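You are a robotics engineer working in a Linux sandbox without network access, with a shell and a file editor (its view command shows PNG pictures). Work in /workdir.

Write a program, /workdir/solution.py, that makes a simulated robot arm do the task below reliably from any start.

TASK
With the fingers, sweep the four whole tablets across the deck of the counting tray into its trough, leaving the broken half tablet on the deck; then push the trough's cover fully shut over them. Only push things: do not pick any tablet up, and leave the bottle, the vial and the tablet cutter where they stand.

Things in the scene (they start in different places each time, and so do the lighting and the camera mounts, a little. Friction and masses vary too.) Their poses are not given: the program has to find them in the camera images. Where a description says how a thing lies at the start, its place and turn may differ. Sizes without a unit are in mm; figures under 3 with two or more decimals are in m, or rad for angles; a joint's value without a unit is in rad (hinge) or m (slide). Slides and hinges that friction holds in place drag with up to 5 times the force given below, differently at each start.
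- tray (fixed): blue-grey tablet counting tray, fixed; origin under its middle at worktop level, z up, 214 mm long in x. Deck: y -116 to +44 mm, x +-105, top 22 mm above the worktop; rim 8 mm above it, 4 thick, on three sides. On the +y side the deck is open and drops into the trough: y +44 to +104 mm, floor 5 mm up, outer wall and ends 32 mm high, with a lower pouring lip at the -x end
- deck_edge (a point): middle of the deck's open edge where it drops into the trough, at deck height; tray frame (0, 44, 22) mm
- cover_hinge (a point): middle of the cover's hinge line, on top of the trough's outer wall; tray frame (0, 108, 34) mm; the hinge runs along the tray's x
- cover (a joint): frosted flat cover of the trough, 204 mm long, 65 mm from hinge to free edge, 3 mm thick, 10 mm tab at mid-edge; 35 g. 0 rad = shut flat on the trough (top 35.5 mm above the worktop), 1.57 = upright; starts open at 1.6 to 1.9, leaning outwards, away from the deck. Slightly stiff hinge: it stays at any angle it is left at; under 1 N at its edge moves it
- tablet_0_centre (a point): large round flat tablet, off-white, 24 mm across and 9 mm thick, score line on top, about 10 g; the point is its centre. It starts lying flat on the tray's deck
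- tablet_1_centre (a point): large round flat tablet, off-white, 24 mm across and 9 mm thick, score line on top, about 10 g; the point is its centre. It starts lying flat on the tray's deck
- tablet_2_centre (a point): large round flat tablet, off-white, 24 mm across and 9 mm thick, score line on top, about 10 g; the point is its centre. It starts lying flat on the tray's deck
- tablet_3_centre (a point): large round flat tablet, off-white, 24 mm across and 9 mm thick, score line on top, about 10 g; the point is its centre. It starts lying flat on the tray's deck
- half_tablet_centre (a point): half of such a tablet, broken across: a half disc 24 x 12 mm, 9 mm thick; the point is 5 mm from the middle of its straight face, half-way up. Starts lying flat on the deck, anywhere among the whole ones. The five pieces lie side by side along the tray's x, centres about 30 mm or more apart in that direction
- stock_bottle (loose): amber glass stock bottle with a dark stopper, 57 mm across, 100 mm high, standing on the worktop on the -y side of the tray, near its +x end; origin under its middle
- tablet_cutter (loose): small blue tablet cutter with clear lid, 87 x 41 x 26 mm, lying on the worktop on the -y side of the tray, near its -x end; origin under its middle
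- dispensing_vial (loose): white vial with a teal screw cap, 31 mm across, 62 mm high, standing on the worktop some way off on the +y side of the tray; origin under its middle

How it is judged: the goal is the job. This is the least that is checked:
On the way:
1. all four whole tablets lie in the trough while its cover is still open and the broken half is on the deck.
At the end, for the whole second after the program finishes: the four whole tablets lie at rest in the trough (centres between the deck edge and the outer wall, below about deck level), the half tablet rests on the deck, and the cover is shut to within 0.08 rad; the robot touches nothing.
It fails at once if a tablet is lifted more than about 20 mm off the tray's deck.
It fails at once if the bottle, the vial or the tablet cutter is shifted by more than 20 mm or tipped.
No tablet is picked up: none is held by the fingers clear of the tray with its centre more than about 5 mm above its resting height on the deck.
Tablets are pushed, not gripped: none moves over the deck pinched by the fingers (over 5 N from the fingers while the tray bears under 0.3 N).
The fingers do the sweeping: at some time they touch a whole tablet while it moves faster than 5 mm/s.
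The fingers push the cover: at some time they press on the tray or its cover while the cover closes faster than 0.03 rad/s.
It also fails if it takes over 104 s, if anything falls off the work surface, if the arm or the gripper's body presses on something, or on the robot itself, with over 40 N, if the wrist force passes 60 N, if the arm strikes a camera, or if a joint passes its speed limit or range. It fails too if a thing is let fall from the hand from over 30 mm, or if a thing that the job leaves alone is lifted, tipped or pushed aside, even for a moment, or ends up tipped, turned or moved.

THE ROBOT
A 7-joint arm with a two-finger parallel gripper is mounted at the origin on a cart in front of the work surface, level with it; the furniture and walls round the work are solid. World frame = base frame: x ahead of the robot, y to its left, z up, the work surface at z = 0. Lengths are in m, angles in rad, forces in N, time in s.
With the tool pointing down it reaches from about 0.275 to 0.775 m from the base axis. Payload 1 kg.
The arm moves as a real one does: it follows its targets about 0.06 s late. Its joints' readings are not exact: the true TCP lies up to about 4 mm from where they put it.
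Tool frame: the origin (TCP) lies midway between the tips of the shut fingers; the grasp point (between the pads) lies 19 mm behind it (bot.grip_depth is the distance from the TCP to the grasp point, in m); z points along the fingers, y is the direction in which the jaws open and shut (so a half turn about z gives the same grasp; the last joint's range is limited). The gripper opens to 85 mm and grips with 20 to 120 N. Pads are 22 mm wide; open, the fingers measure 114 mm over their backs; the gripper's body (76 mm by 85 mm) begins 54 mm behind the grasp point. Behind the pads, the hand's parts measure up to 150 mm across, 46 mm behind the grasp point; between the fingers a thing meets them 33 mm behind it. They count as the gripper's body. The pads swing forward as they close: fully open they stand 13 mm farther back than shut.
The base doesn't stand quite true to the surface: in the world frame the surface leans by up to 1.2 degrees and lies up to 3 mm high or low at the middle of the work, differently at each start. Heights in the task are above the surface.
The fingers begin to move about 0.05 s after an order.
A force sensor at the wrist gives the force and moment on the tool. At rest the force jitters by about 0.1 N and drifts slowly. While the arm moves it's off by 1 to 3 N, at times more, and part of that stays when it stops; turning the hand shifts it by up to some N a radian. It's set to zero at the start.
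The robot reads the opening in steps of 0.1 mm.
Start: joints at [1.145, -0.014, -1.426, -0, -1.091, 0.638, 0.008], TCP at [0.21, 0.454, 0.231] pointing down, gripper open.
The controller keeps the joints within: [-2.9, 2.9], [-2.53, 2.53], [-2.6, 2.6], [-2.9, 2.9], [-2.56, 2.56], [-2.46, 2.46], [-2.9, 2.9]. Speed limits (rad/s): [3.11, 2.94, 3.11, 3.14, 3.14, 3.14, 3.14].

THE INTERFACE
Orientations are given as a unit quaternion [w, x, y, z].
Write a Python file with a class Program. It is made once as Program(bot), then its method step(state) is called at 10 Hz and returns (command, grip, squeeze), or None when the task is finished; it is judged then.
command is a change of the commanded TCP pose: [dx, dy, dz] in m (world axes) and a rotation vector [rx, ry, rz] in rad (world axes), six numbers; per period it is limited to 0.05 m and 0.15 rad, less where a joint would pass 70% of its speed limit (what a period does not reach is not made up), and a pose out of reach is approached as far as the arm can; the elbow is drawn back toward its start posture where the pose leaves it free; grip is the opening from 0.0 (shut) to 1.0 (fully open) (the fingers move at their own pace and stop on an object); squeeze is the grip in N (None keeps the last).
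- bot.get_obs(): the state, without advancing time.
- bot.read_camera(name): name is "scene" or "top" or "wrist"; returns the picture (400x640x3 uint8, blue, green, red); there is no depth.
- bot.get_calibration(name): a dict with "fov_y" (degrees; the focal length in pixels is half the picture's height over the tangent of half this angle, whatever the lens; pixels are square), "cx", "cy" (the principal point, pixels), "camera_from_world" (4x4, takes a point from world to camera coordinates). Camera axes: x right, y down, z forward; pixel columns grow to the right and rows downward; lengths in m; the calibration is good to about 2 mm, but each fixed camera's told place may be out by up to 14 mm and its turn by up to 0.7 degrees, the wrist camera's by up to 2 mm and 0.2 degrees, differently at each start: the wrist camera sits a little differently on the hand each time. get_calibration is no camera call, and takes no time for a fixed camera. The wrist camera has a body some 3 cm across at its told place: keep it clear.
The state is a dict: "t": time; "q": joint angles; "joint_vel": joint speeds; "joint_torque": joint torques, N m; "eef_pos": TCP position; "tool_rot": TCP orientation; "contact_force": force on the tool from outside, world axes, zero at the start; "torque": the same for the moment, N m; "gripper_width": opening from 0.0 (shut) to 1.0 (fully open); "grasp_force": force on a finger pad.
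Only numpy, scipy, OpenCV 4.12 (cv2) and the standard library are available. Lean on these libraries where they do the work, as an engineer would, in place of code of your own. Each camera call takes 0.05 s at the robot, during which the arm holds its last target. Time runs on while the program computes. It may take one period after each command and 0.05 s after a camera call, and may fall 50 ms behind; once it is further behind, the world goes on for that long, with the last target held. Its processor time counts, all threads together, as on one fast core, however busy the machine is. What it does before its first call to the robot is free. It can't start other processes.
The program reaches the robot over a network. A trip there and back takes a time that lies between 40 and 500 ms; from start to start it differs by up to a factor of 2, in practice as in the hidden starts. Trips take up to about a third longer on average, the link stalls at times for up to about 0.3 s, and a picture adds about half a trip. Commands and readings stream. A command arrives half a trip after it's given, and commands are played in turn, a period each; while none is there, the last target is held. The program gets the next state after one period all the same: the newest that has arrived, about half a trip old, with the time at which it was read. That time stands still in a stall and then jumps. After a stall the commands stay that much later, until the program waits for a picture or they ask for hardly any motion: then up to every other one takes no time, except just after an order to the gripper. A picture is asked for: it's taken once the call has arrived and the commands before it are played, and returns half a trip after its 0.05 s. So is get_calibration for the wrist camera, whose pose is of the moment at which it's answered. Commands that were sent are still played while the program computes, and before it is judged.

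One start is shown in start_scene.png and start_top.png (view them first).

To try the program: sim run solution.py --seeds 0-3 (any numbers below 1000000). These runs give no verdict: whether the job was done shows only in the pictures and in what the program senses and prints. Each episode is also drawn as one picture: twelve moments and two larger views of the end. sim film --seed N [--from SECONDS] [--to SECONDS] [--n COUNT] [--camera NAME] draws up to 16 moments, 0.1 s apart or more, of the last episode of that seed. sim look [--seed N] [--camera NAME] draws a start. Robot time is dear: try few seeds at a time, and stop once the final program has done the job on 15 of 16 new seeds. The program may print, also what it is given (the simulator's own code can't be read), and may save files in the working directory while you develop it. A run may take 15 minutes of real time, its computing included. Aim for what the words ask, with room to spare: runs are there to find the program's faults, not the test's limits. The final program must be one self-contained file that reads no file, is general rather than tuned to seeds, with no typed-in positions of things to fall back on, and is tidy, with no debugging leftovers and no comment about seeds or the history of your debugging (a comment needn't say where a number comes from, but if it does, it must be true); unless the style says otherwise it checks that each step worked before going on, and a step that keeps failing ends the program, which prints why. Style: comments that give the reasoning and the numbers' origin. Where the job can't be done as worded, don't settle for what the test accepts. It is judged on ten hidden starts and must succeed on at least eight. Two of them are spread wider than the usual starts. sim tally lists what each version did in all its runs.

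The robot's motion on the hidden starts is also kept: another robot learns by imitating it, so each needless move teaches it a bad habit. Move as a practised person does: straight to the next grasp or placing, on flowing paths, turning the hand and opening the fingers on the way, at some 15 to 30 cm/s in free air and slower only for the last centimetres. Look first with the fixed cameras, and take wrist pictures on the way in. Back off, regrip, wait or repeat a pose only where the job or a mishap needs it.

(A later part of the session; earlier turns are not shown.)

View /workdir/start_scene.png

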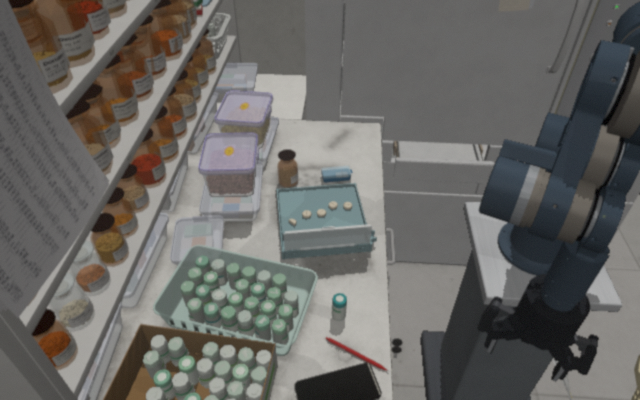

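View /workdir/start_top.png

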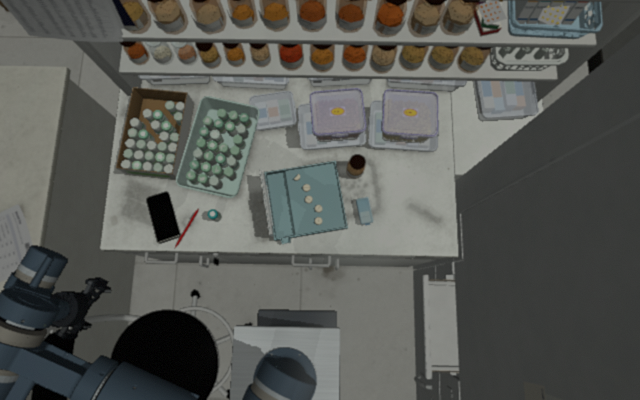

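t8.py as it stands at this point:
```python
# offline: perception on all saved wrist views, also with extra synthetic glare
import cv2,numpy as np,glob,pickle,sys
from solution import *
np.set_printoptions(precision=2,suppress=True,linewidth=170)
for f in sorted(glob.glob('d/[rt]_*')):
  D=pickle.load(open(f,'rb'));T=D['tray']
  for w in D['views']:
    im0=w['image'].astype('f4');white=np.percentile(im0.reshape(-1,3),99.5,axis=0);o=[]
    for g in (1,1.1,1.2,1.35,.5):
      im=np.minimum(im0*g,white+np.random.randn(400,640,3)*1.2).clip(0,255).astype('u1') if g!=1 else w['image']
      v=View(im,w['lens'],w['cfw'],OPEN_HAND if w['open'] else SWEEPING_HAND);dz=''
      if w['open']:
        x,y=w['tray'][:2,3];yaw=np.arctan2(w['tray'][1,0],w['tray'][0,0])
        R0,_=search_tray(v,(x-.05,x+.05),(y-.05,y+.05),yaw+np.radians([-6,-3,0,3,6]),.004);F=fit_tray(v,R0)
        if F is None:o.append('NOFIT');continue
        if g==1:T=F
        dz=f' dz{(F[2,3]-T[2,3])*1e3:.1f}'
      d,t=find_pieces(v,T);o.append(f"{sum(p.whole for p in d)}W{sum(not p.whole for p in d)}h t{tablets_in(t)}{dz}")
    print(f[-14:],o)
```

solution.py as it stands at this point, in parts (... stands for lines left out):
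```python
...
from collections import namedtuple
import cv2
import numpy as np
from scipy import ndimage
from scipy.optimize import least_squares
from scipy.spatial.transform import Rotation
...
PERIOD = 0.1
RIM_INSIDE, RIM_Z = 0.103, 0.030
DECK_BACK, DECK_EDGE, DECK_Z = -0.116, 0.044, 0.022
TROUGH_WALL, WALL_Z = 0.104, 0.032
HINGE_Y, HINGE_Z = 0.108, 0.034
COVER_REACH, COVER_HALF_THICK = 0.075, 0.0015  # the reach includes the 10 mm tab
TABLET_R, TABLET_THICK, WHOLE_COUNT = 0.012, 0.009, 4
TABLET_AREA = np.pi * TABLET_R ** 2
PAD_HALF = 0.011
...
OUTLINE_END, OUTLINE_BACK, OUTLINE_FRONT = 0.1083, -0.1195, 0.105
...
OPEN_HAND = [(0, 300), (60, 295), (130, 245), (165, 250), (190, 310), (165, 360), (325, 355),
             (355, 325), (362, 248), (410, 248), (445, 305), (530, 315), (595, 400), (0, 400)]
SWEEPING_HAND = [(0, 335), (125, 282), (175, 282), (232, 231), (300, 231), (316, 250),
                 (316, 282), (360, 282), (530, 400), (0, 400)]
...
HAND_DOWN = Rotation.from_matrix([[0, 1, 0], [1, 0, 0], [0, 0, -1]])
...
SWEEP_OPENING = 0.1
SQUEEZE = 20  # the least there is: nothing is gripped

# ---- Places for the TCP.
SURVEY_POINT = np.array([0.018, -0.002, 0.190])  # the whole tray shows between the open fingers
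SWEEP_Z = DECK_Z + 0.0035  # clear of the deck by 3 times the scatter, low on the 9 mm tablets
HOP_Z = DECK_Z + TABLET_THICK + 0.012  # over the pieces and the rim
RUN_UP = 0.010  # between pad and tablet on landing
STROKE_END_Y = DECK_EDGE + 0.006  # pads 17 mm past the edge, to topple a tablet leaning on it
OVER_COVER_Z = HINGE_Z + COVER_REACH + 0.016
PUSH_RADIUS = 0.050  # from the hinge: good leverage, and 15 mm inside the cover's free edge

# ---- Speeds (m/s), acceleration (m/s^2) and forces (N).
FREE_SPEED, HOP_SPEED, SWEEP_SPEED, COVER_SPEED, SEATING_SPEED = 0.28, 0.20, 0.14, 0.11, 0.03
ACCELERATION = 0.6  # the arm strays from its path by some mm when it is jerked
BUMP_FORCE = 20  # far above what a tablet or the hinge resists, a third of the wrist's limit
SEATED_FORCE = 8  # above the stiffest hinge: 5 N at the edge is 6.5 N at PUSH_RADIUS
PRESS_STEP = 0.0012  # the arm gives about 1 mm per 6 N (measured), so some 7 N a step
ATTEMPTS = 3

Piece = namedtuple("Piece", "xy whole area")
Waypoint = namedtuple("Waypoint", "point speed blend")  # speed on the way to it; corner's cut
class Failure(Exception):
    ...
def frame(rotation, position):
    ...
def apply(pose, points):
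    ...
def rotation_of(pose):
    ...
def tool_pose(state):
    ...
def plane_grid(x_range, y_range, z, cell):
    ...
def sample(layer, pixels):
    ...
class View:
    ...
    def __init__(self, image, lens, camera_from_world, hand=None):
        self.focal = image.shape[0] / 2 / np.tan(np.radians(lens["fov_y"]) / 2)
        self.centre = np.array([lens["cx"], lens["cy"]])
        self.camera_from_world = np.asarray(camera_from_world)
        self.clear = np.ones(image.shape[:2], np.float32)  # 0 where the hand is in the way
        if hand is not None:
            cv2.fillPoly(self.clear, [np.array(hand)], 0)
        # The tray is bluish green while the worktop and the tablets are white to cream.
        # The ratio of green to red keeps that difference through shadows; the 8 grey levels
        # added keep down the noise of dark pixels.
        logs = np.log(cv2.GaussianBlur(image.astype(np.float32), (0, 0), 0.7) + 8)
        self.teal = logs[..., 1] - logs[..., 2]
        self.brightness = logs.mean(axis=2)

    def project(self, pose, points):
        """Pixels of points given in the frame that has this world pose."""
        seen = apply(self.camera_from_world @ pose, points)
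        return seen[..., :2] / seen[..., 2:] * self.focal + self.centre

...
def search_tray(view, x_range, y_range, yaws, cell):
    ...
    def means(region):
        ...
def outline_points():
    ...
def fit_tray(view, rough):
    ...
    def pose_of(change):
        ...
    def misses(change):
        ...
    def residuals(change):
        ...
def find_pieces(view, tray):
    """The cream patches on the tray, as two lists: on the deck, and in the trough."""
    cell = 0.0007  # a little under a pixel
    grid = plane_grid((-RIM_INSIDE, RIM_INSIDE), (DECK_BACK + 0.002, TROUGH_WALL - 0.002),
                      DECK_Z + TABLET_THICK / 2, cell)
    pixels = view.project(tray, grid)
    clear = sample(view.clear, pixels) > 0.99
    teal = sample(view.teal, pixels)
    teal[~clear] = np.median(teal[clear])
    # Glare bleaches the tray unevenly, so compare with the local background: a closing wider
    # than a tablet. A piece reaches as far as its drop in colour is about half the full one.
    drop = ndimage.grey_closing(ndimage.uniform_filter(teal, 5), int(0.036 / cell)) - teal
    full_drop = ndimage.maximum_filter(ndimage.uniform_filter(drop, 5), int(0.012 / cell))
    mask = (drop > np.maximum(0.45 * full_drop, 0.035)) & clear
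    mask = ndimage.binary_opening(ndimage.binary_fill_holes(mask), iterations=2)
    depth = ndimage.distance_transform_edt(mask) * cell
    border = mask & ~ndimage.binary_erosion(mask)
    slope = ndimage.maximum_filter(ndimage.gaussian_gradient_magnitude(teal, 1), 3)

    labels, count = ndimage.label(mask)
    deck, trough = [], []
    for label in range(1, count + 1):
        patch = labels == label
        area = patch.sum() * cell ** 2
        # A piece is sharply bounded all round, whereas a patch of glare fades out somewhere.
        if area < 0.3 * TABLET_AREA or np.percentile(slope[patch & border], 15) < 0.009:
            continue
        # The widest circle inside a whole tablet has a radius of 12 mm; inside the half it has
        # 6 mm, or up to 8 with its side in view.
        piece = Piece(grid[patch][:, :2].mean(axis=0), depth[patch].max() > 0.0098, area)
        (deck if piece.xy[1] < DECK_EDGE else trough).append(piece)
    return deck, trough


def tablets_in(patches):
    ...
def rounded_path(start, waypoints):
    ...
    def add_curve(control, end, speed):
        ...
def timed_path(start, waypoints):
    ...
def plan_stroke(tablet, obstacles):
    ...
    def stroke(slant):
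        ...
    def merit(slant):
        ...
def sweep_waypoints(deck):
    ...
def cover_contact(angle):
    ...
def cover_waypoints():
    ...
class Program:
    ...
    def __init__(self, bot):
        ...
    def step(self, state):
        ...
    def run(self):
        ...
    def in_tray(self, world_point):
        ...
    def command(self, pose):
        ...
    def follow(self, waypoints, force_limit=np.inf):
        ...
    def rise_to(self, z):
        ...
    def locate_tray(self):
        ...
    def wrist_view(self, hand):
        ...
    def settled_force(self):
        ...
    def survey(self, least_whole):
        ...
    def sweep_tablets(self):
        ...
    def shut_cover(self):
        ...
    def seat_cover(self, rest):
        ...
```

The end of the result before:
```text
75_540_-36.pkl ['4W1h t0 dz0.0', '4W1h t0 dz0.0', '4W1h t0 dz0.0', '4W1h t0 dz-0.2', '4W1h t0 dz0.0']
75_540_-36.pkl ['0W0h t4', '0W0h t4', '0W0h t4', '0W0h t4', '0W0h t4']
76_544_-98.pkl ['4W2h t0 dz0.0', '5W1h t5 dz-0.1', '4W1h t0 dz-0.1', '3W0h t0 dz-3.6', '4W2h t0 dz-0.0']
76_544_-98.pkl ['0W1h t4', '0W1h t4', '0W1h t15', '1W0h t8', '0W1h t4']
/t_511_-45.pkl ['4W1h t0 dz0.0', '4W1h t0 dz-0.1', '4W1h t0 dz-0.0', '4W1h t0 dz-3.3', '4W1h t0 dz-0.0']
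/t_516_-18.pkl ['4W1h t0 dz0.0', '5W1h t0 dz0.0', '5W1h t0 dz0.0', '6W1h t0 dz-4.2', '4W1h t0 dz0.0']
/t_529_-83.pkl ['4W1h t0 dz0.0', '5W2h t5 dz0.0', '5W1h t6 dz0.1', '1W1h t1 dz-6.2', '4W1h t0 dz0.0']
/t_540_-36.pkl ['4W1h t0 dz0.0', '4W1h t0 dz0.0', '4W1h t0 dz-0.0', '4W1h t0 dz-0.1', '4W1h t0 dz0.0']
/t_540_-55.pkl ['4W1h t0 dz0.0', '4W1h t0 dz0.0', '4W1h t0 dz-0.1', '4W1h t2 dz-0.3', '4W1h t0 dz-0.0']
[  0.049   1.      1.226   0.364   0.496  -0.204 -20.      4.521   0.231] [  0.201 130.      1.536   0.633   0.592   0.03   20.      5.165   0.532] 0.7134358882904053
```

```bash
cd /workdir; python3 - <<'E'
s=open('solution.py').read()
s=s.replace('''        self.brightness = logs.mean(axis=2)
''','''        self.brightness = logs.mean(axis=2)
        # Glare clips the tray's green before its red, and so bleaches it; but it stays greener
        # than the picture's white, which the tablets never are.
        white = logs[..., 2] >= np.percentile(logs[..., 2], 98)
        self.bleached = ((logs[..., 1] > np.median(logs[white, 1]) - 0.15)
                         & (self.teal > np.median(self.teal[white]) + 0.025))
''')
a=s.index('    teal = sample(view.teal, pixels)\n    teal[~clear]');b=s.index('    mask = ndimage.binary_opening')
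s=s[:a]+'''    teal = sample(view.teal, pixels)
    tray_teal = np.median(teal[clear])
    teal[~clear] = tray_teal
    # A piece reaches as far as its drop below the tray's colour is about half its full drop.
    drop = tray_teal - teal
    full_drop = ndimage.maximum_filter(ndimage.uniform_filter(drop, 5), int(0.012 / cell))
    mask = drop > np.maximum(0.45 * full_drop, 0.035)
    mask &= sample(view.bleached.astype(np.float32), pixels) < 0.5
'''+s[b:]
open('solution.py','w').write(s)
E
python3 t8.py; python3 - <<'E'
import cv2,numpy as np,glob,pickle
from solution import *
o=[]
for f in sorted(glob.glob('d/[rt]_*')):
  D=pickle.load(open(f,'rb'));w=D['views'][0]
  if not any(k in f for k in('544','516','529')):continue
  im0=w['image'].astype('f4');white=np.percentile(im0.reshape(-1,3),99.5,axis=0);r=[]
  for g in (1,1.1,1.2):
    im=np.minimum(im0*g,white+np.random.randn(400,640,3)*1.2).clip(0,255).astype('u1') if g!=1 else w['image'].copy()
    v=View(im,w['lens'],w['cfw'],OPEN_HAND);im[v.bleached]=im[v.bleached]*(1,1,.6);r.append(im[:350,60:500])
    print(white,[ (p.xy*1e3).round().tolist()+[round(p.area*1e6)] for p in sum(find_pieces(v,D['tray']),[])])
  o.append(np.hstack(r))
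cv2.imwrite('m.png',np.vstack(o))
E
```

View /workdir/m.png

```text
75_540_-36.pkl ['4W1h t0 dz0.0', '4W1h t0 dz0.0', '4W1h t0 dz0.0', '4W1h t0 dz-0.2', '4W1h t0 dz0.0']
75_540_-36.pkl ['0W0h t4', '0W0h t4', '0W0h t4', '0W0h t4', '0W0h t4']
76_544_-98.pkl ['4W1h t0 dz0.0', '4W1h t5 dz-0.1', '3W1h t0 dz-0.2', '5W1h t16 dz-3.6', '4W1h t0 dz-0.0']
76_544_-98.pkl ['0W1h t4', '0W1h t4', '0W1h t9', '0W0h t2', '0W1h t4']
/t_511_-45.pkl ['4W1h t0 dz0.0', '4W1h t0 dz-0.0', '4W0h t16 dz0.0', '0W0h t0 dz-3.3', '4W1h t0 dz-0.0']
/t_516_-18.pkl ['4W1h t0 dz0.0', '4W1h t0 dz0.0', '4W1h t0 dz0.1', '5W1h t22 dz-4.1', '4W1h t0 dz0.0']
/t_529_-83.pkl ['4W1h t0 dz0.0', '4W1h t0 dz-0.0', '5W0h t5 dz0.1', '1W1h t0 dz-6.1', '4W1h t0 dz0.0']
/t_540_-36.pkl ['4W1h t0 dz0.0', '4W1h t0 dz-0.0', '4W1h t0 dz-0.0', '4W1h t0 dz-0.2', '4W1h t0 dz0.0']
/t_540_-55.pkl ['4W1h t0 dz0.0', '4W1h t0 dz0.0', '4W1h t0 dz-0.1', '4W1h t0 dz-0.4', '4W1h t0 dz-0.0']
[182. 180. 180.] [[-72.0, -19.0, 490], [-35.0, -14.0, 475], [2.0, -14.0, 267], [36.0, -28.0, 491], [70.0, -20.0, 463]]
[182. 180. 180.] [[-72.0, -19.0, 482], [-35.0, -14.0, 467], [2.0, -14.0, 261], [36.0, -28.0, 474], [71.0, -20.0, 474], [71.0, 74.0, 2015]]
[182. 180. 180.] [[-72.0, -19.0, 476], [-35.0, -14.0, 457], [2.0, -13.0, 252], [36.0, -28.0, 460]]
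[159. 158. 159.] [[-72.0, -17.0, 471], [-34.0, -21.0, 249], [-2.0, -1.0, 457], [36.0, -29.0, 464], [71.0, -43.0, 466]]
[159. 158. 159.] [[-72.0, -17.0, 464], [-34.0, -21.0, 240], [-2.0, -1.0, 442], [36.0, -29.0, 452], [71.0, -42.0, 459]]
[159. 158. 159.] [[-72.0, -17.0, 455], [-34.0, -21.0, 230], [-2.0, -1.0, 432], [36.0, -29.0, 437], [71.0, -42.0, 447]]
[165. 164. 163.] [[-71.0, -35.0, 466], [-36.0, 12.0, 460], [0.0, 9.0, 457], [35.0, -31.0, 454], [70.0, 8.0, 234]]
[165. 164. 163.] [[-71.0, -35.0, 456], [-36.0, 12.0, 450], [0.0, 9.0, 457], [35.0, -30.0, 447], [70.0, 8.0, 239]]
[165. 164. 163.] [[-72.0, -36.0, 491], [-36.0, 12.0, 440], [0.0, 9.0, 435], [35.0, -31.0, 454], [85.0, 7.0, 2153], [72.0, 81.0, 2205]]
```

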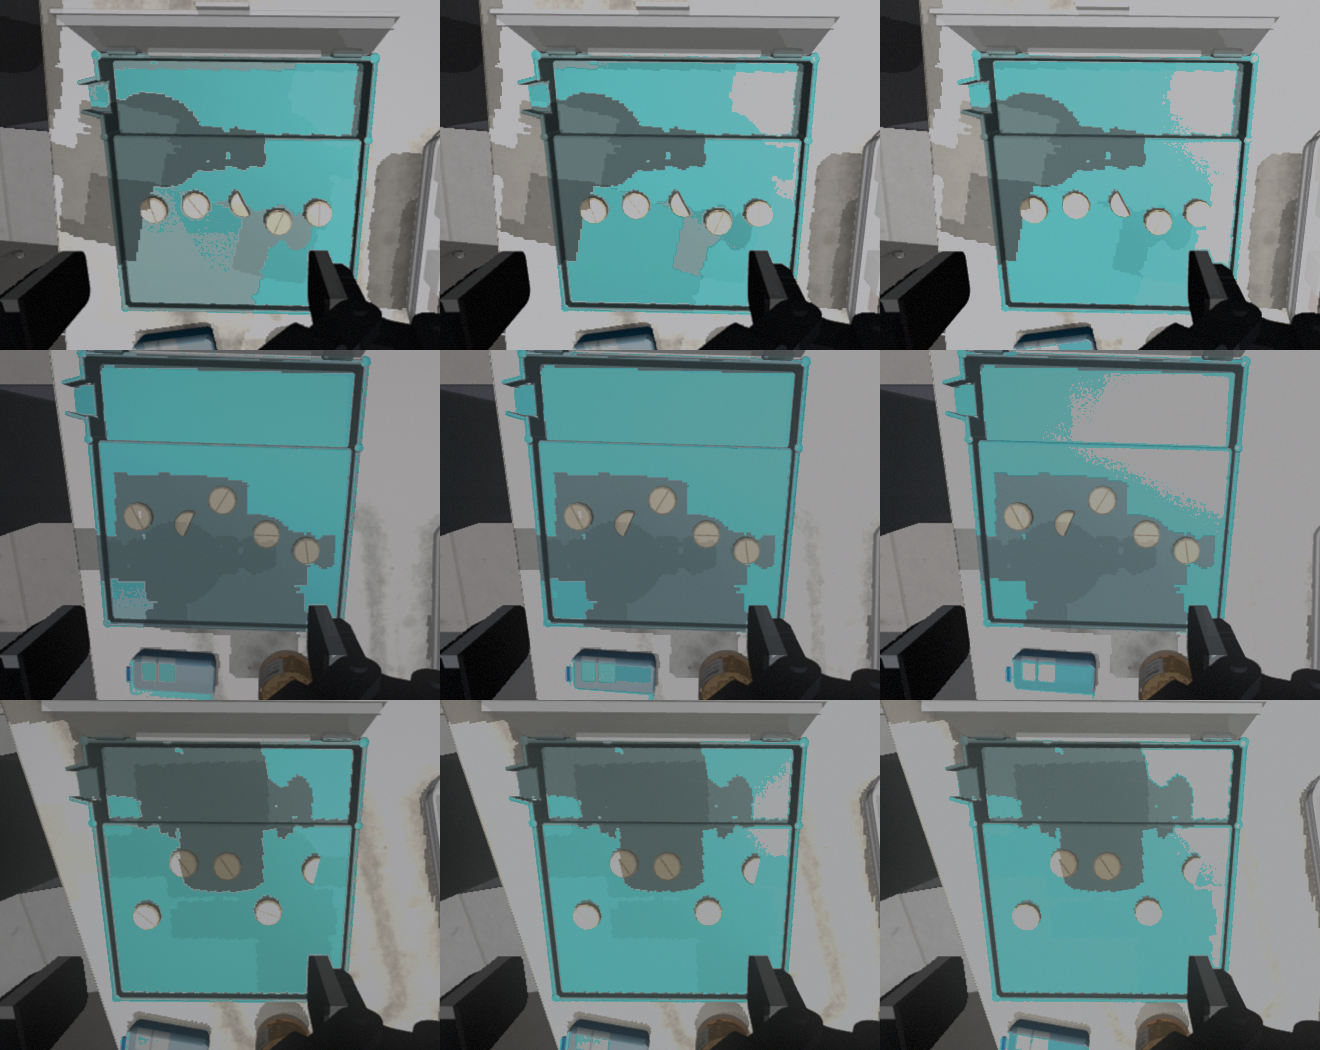

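```bash
cd /workdir; cat solution.py dev_tail.py > dev.py; sim run dev.py --seeds 0,24,15,91; cat > t9.py <<'E'
import cv2,numpy as np,glob,pickle,sys
n=int(sys.argv[1]);o=[]
for f in sorted(glob.glob('d/r_*'))[-n:]:
  D=pickle.load(open(f,'rb'));a,b=D['views'][0]['image'][:330,90:480].copy(),D['views'][-1]['image'][20:350,110:560].copy()
  cv2.putText(a,f[15:-4],(5,15),0,.5,(0,0,255));o.append(np.hstack([a,b]))
if len(o)%2:o.append(o[0]*0)
cv2.imwrite('m.png',np.vstack([np.hstack(o[i:i+2]) for i in range(0,len(o),2)]))
E
python3 t9.py 4
```

View /workdir/m.png

```text
seed 0: ran (18.82 s, 0.38 s of it while the program computed)
  peaks (forces smoothed over 0.04 s; joint_speed as a share of its limit): {'wrist_N': 12.61, 'joint_speed': 0.23}
  printed:
    deck (-71,7 W496) (-36,8 h277) (2,-44 W511) (38,-15 W481) (69,-39 W505)
    trough (-68,62 h273) (1,61 h266) (36,61 h270) (73,62 h274)
    sweep Fmax [1.4 1.7 3.3]
    press 3.1 N at 34.9 cmd 34.3
    press 11.7 N at 34.8 cmd 33.1
    Done: the whole tablets are in the trough and the cover is shut.
    d/r_1799216297_540_-36.pkl [539.8 -36.2   5.7] [  0.7  -0.1 -11.1]
seed 24: ran (19.4 s, 0.25 s of it while the program computed)
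  peaks (forces smoothed over 0.04 s; joint_speed as a share of its limit): {'wrist_N': 20.21, 'joint_speed': 0.27}
  printed:
    deck (-73,-21 W503) (-36,-16 W486) (2,-15 h276) (37,-30 W495) (71,-21 W481)
    trough (-72,64 h272) (-37,64 h260) (33,63 h253) (65,62 h260)
    sweep Fmax [ 1.1  2.9 10.8]
    press 20.0 N at 36.0 cmd 34.3
    Done: the whole tablets are in the trough and the cover is shut.
    d/r_1799216298_544_-98.pkl [544.1 -98.4   2. ] [ 0.9 -1.1  4.3]
seed 15: ran (18.73 s, 0.2 s of it while the program computed)
  peaks (forces smoothed over 0.04 s; joint_speed as a share of its limit): {'wrist_N': 17.97, 'joint_speed': 0.23}
  printed:
    deck (-72,-37 W487) (-37,11 W466) (0,8 W470) (35,-32 W466) (71,7 h244)
    deck (70,7 h274)
    trough (-72,63 h273) (-38,62 h261) (-2,62 h260) (32,62 h256)
    sweep Fmax [1.8 1.7 4.2]
    press 1.9 N at 34.8 cmd 34.3
    press 5.7 N at 34.1 cmd 33.1
    press 17.6 N at 33.9 cmd 31.9
    Done: the whole tablets are in the trough and the cover is shut.
    d/r_1799216298_528_-83.pkl [528.3 -83.1   0.9] [  0.9  -0.4 -10.4]
seed 91: ran (18.62 s, 0.37 s of it while the program computed)
  peaks (forces smoothed over 0.04 s; joint_speed as a share of its limit): {'wrist_N': 12.0, 'joint_speed': 0.24}
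  printed:
    deck (-70,6 W489) (-37,-13 W490) (2,-18 h270) (38,-42 W490) (72,-30 W483)
    trough (-68,65 h276) (-37,61 h347) (36,63 h263) (68,62 h263)
    sweep Fmax [1.2 3.  9.4]
    press 2.0 N at 34.8 cmd 34.3
    press 11.7 N at 34.6 cmd 33.1
    Done: the whole tablets are in the trough and the cover is shut.
    d/r_1799216301_507_-3.pkl [506.5  -3.4  -0.4] [-0.5 -0.4 -3.9]
seed 0 drawn, picture: /workdir/pics/film_17_0.png
seed 15 drawn, picture: /workdir/pics/film_17_15.png
seed 24 drawn, picture: /workdir/pics/film_17_24.png
seed 91 drawn, picture: /workdir/pics/film_17_91.png
4 run
```

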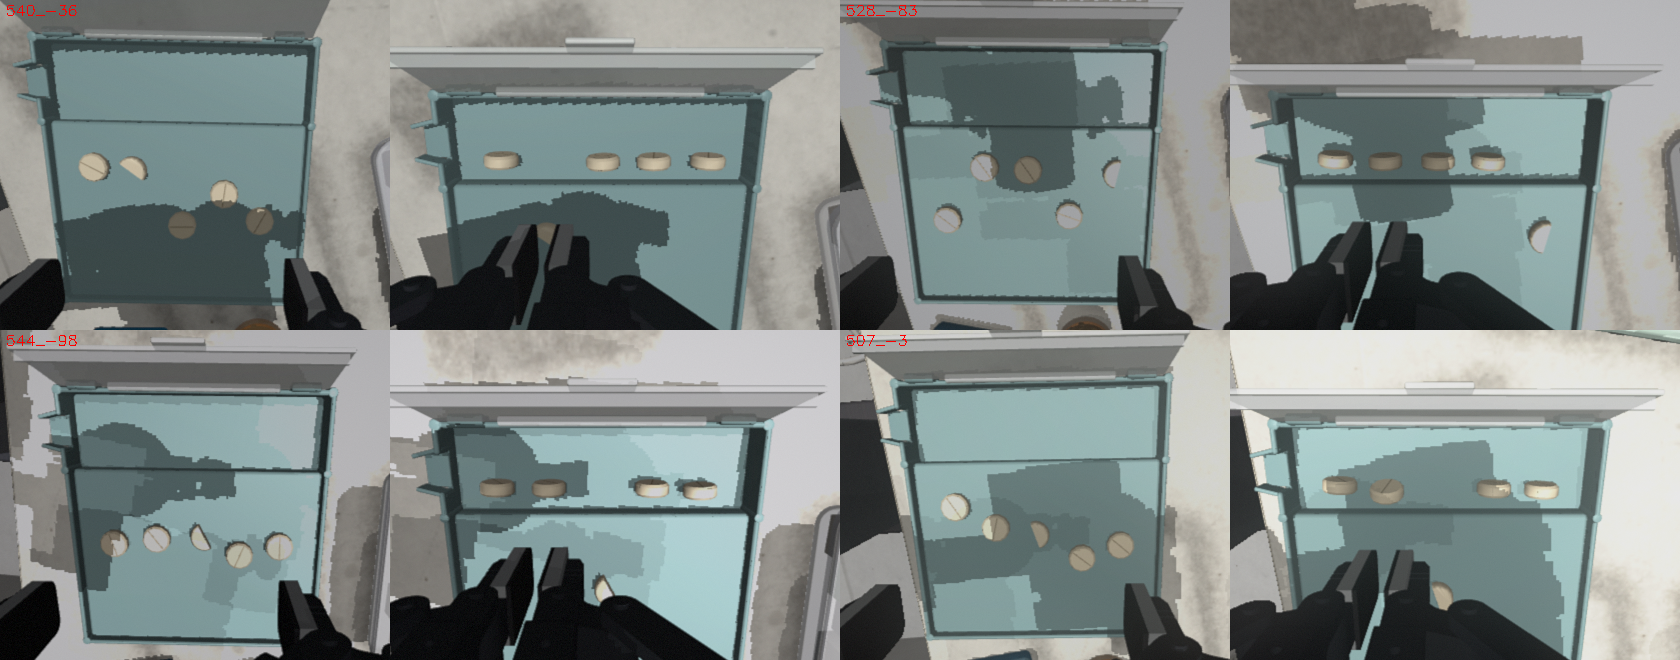

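```bash
cd /workdir; python3 - <<'E'
import pickle,glob,numpy as np
from solution import *
np.set_printoptions(precision=1,suppress=True,linewidth=170)
for f in sorted(glob.glob('d/r_*'))[-4:]:
  D=pickle.load(open(f,'rb'));L=D['log'];Ti=np.linalg.inv(D['tray']);k=D['marks'][0];A=np.c_[L[:,0],apply(Ti,L[:,1:4])*1e3,L[:,7:10]][:k]
  print(f);print(A[np.linalg.norm(A[:,4:],axis=1)>2.5])
  if '544' in f: print(A[42:66])
E
sim film --seed 24 --from 6.1 --to 7.6 --n 16 --camera wrist
```

```text
d/r_1799216297_540_-36.pkl
[[ 6.3 76.6 44.9 26.1 -1.3 -0.4  2.5]
 [ 8.3 38.3 48.6 26.4 -0.6 -0.1  3.3]]
d/r_1799216298_528_-83.pkl
[[  8.   -1.1  43.8  24.4  -0.6  -1.1   4.2]
 [  9.7 -37.2  47.5  25.1  -0.8   0.1   3. ]]
d/r_1799216298_544_-98.pkl
[[  6.8  71.6  42.3  26.3  -0.1  -2.2   5.8]
 [  6.9  72.3  48.9  27.5  -0.2  -1.7   6.5]
 [  8.9  37.   42.1  26.2   0.2  -1.5   5.6]
 [  9.   37.6  48.3  27.4  -0.1  -1.1   5.7]
 [ 11.  -34.7  45.8  26.7  -0.9  -2.9  10.3]
 [ 11.1 -34.4  50.2  28.2  -0.2  -0.2   3.5]
 [ 13.  -72.   47.2  27.   -0.6  -2.8  10.8]]
[[  5.8  65.7 -49.9  46.9   0.    0.3  -0.5]
 [  5.9  69.6 -53.6  35.8  -0.3  -0.1   0.2]
 [  6.   72.2 -54.6  30.2   0.5   0.    0.2]
 [  6.1  72.2 -52.6  27.1  -0.5  -1.6   0.5]
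 [  6.2  71.5 -44.1  23.7  -0.5  -1.3   0. ]
 [  6.3  71.3 -28.   23.7  -0.4  -0.5  -0.6]
 [  6.4  71.6 -12.3  25.2   0.2  -0.9   0. ]
 [  6.5  71.9   1.   26.2   0.6  -0.3   0.2]
 [  6.6  71.8  15.   26.4   0.8  -0.3  -0.1]
 [  6.7  71.5  28.9  26.2  -0.4  -0.1   0.2]
 [  6.8  71.6  42.3  26.3  -0.1  -2.2   5.8]
 [  6.9  72.3  48.9  27.5  -0.2  -1.7   6.5]
 [  7.   71.9  50.4  28.7  -0.1  -0.    1.4]
 [  7.1  68.9  46.7  31.   -0.2   0.6  -0.7]
 [  7.2  68.1  37.4  37.3  -0.6  -0.3   0.1]
 [  7.3  68.   24.4  43.4  -0.    0.1  -0.5]
 [  7.4  64.    7.   46.6   0.3   0.3   0.7]
 [  7.5  56.3 -12.1  46.5   0.7  -1.    1.2]
 [  7.6  48.9 -31.4  45.9  -0.4  -0.4   0.4]
 [  7.7  43.4 -46.7  45.7  -0.3  -0.1  -0.5]
 [  7.8  39.3 -57.8  45.1  -0.6  -0.1  -0.1]
 [  7.9  37.5 -62.8  43.7   0.1  -0.2   0.8]
 [  8.   37.8 -63.8  37.4   0.5  -0.6   1.7]
 [  8.1  35.8 -62.6  29.4  -0.6  -0.3   0.1]]
d/r_1799216301_507_-3.pkl
[[  6.1  71.3  43.3  25.6  -0.8  -0.8   3.8]
 [  6.1  71.3  43.3  25.6  -0.8  -0.8   3.8]
 [  8.5  37.7  46.4  26.   -0.7  -0.9   4.8]
 [ 10.5 -37.4  45.   25.6  -1.1  -1.1   4.6]
 [ 10.6 -37.1  49.5  26.7  -0.6   0.1   2.8]
 [ 12.2 -72.   45.1  24.5  -0.4  -3.    9.4]
 [ 12.3 -70.9  50.1  26.7  -0.8  -0.1   2.6]]
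picture: /workdir/pics/part_0_24.png
```

View /workdir/pics/part_0_24.png

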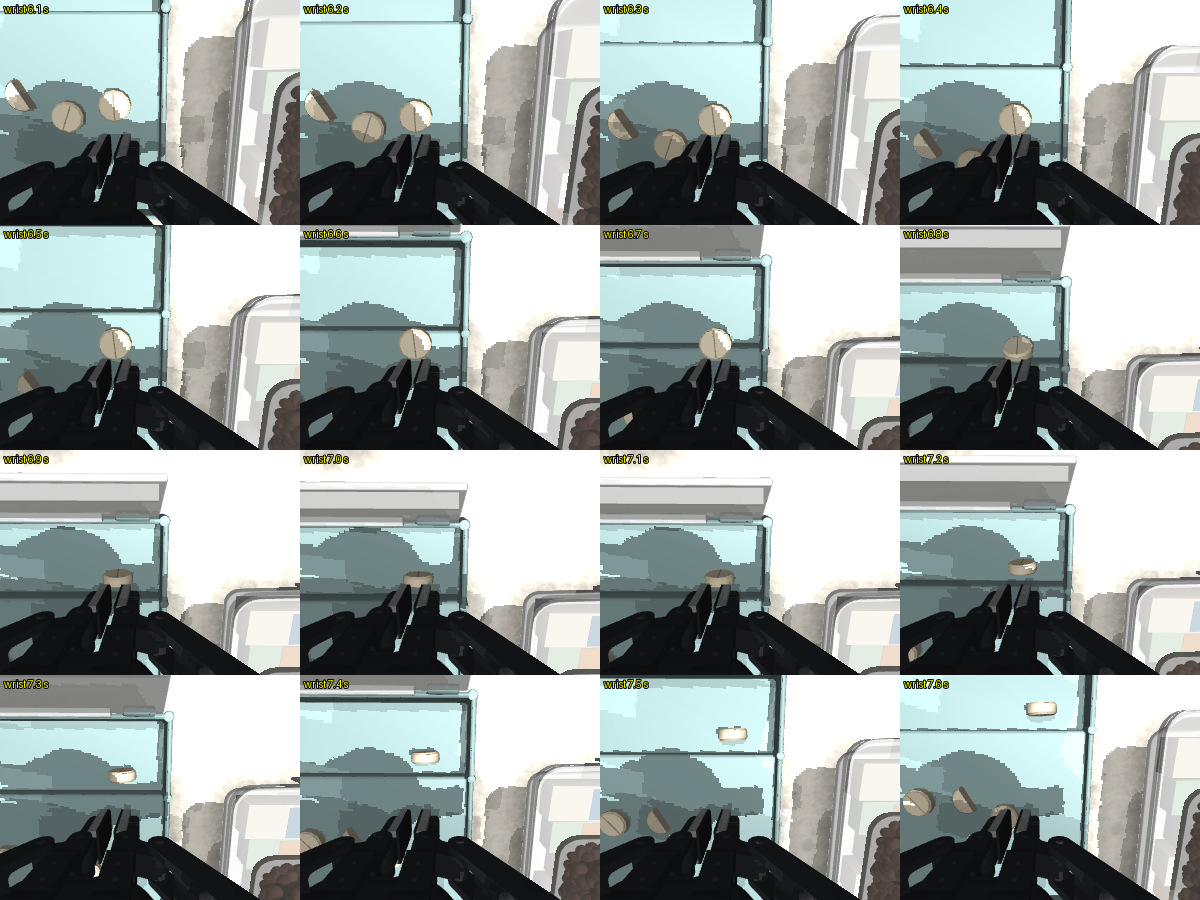

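```bash
cd /workdir; sed -i 's/^STROKE_END_Y = DECK_EDGE + 0.006/STROKE_END_Y = DECK_EDGE + 0.017/; s/0.28, 0.20, 0.14, 0.11, 0.03/0.28, 0.22, 0.22, 0.11, 0.03/' solution.py; cat solution.py dev_tail.py > dev.py; sim run dev.py --seeds 24,91,0 | grep -v drawn; python3 t9.py 3; cat > t10.py <<'E'
import pickle,glob,numpy as np,sys
from solution import *
np.set_printoptions(precision=1,suppress=True,linewidth=170)
for f in sorted(glob.glob('d/r_*'))[-int(sys.argv[1]):]:
  D=pickle.load(open(f,'rb'));L=D['log'];Ti=np.linalg.inv(D['tray']);k=D['marks'][0];A=np.c_[L[:,0],apply(Ti,L[:,1:4])*1e3,L[:,7:10]][:k]
  low=(A[:,3]<31)&(np.r_[0,np.diff(A[:,2])]>0.5);lab,n=ndimage.label(ndimage.binary_closing(low));print(f)
  for i in range(1,n+1):
    B=A[lab==i];dk=B[(B[:,2]<50)&(B[:,2]>B[0,2]+5)]
    if len(dk)<2: continue
    v=np.gradient(B[:,2])/.1
    print(f'  y {B[0,2]:.0f}..{B[-1,2]:.0f} z {dk[:,3].min():.1f}..{dk[:,3].max():.1f} v22 {np.interp(22,B[:,2],v):.0f} v33 {np.interp(33,B[:,2],v):.0f} xdev {np.abs(B[:,1]-np.polyval(np.polyfit(B[:,2],B[:,1],1),B[:,2])).max():.1f} F {np.linalg.norm(B[:,4:],axis=1).max():.1f} at y {B[np.linalg.norm(B[:,4:],axis=1).argmax(),2]:.0f}')
E
python3 t10.py 3
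```

View /workdir/m.png

```text
seed 24: ran (19.19 s, 0.36 s of it while the program computed)
  peaks (forces smoothed over 0.04 s; joint_speed as a share of its limit): {'wrist_N': 21.39, 'joint_speed': 0.27}
  printed:
    deck (-73,-21 W503) (-36,-16 W482) (2,-15 h276) (37,-30 W495) (71,-21 W482)
    trough (-71,63 W422) (-36,61 W421) (31,62 W409) (67,69 h263)
    sweep Fmax [1.5 4.3 9.4]
    press 20.9 N at 36.0 cmd 34.3
    Done: the whole tablets are in the trough and the cover is shut.
    d/r_1799216480_544_-98.pkl [544.2 -98.3   1.9] [ 0.9 -1.1  4.3]
seed 91: ran (18.12 s, 0.2 s of it while the program computed)
  peaks (forces smoothed over 0.04 s; joint_speed as a share of its limit): {'wrist_N': 18.25, 'joint_speed': 0.24}
  printed:
    deck (-70,6 W489) (-37,-13 W490) (2,-18 h271) (38,-42 W490) (72,-30 W484)
    trough (-69,70 h277) (-37,73 h271) (34,68 h272) (68,68 h270)
    sweep Fmax [ 1.9  4.1 17.4]
    press 3.2 N at 34.8 cmd 34.3
    press 10.9 N at 34.7 cmd 33.1
    Done: the whole tablets are in the trough and the cover is shut.
    d/r_1799216479_506_-3.pkl [506.5  -3.4  -0.4] [-0.5 -0.4 -3.9]
seed 0: ran (18.32 s, 0.3 s of it while the program computed)
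  peaks (forces smoothed over 0.04 s; joint_speed as a share of its limit): {'wrist_N': 12.74, 'joint_speed': 0.23}
  printed:
    deck (-71,7 W496) (-36,8 h277) (2,-44 W511) (38,-15 W481) (69,-39 W505)
    trough (-69,71 h285) (-0,69 h270) (35,70 h279) (74,69 h276)
    sweep Fmax [ 2.   4.8 13.4]
    press 3.1 N at 34.9 cmd 34.3
    press 11.4 N at 34.8 cmd 33.1
    Done: the whole tablets are in the trough and the cover is shut.
    d/r_1799216478_540_-36.pkl [539.8 -36.2   5.7] [  0.7  -0.1 -11.1]
3 run
d/r_1799216478_540_-36.pkl
  y -71..61 z 24.3..25.5 v22 201 v33 180 xdev 1.0 F 8.8 at y 51
  y -47..61 z 23.8..26.5 v22 203 v33 184 xdev 1.4 F 9.9 at y 50
  y -71..60 z 23.4..26.0 v22 202 v33 177 xdev 1.2 F 11.4 at y 55
  y -24..62 z 23.7..25.7 v22 195 v33 178 xdev 1.1 F 14.3 at y 52
d/r_1799216479_506_-3.pkl
  y -59..61 z 24.5..26.6 v22 199 v33 181 xdev 1.2 F 8.5 at y 49
  y -71..61 z 23.4..25.9 v22 204 v33 173 xdev 1.3 F 13.0 at y 53
  y -44..61 z 23.5..26.4 v22 205 v33 174 xdev 1.1 F 11.2 at y 54
  y -25..63 z 23.5..25.9 v22 187 v33 177 xdev 1.1 F 18.0 at y 52
d/r_1799216480_544_-98.pkl
  y -53..62 z 23.6..25.8 v22 205 v33 188 xdev 0.9 F 9.6 at y 51
  y -60..59 z 22.8..23.2 v22 202 v33 177 xdev 1.0 F 9.1 at y -52
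  y -45..61 z 23.4..24.0 v22 204 v33 183 xdev 0.7 F 1.7 at y -18
  y -52..62 z 23.3..23.8 v22 200 v33 176 xdev 1.1 F 1.4 at y 14
```

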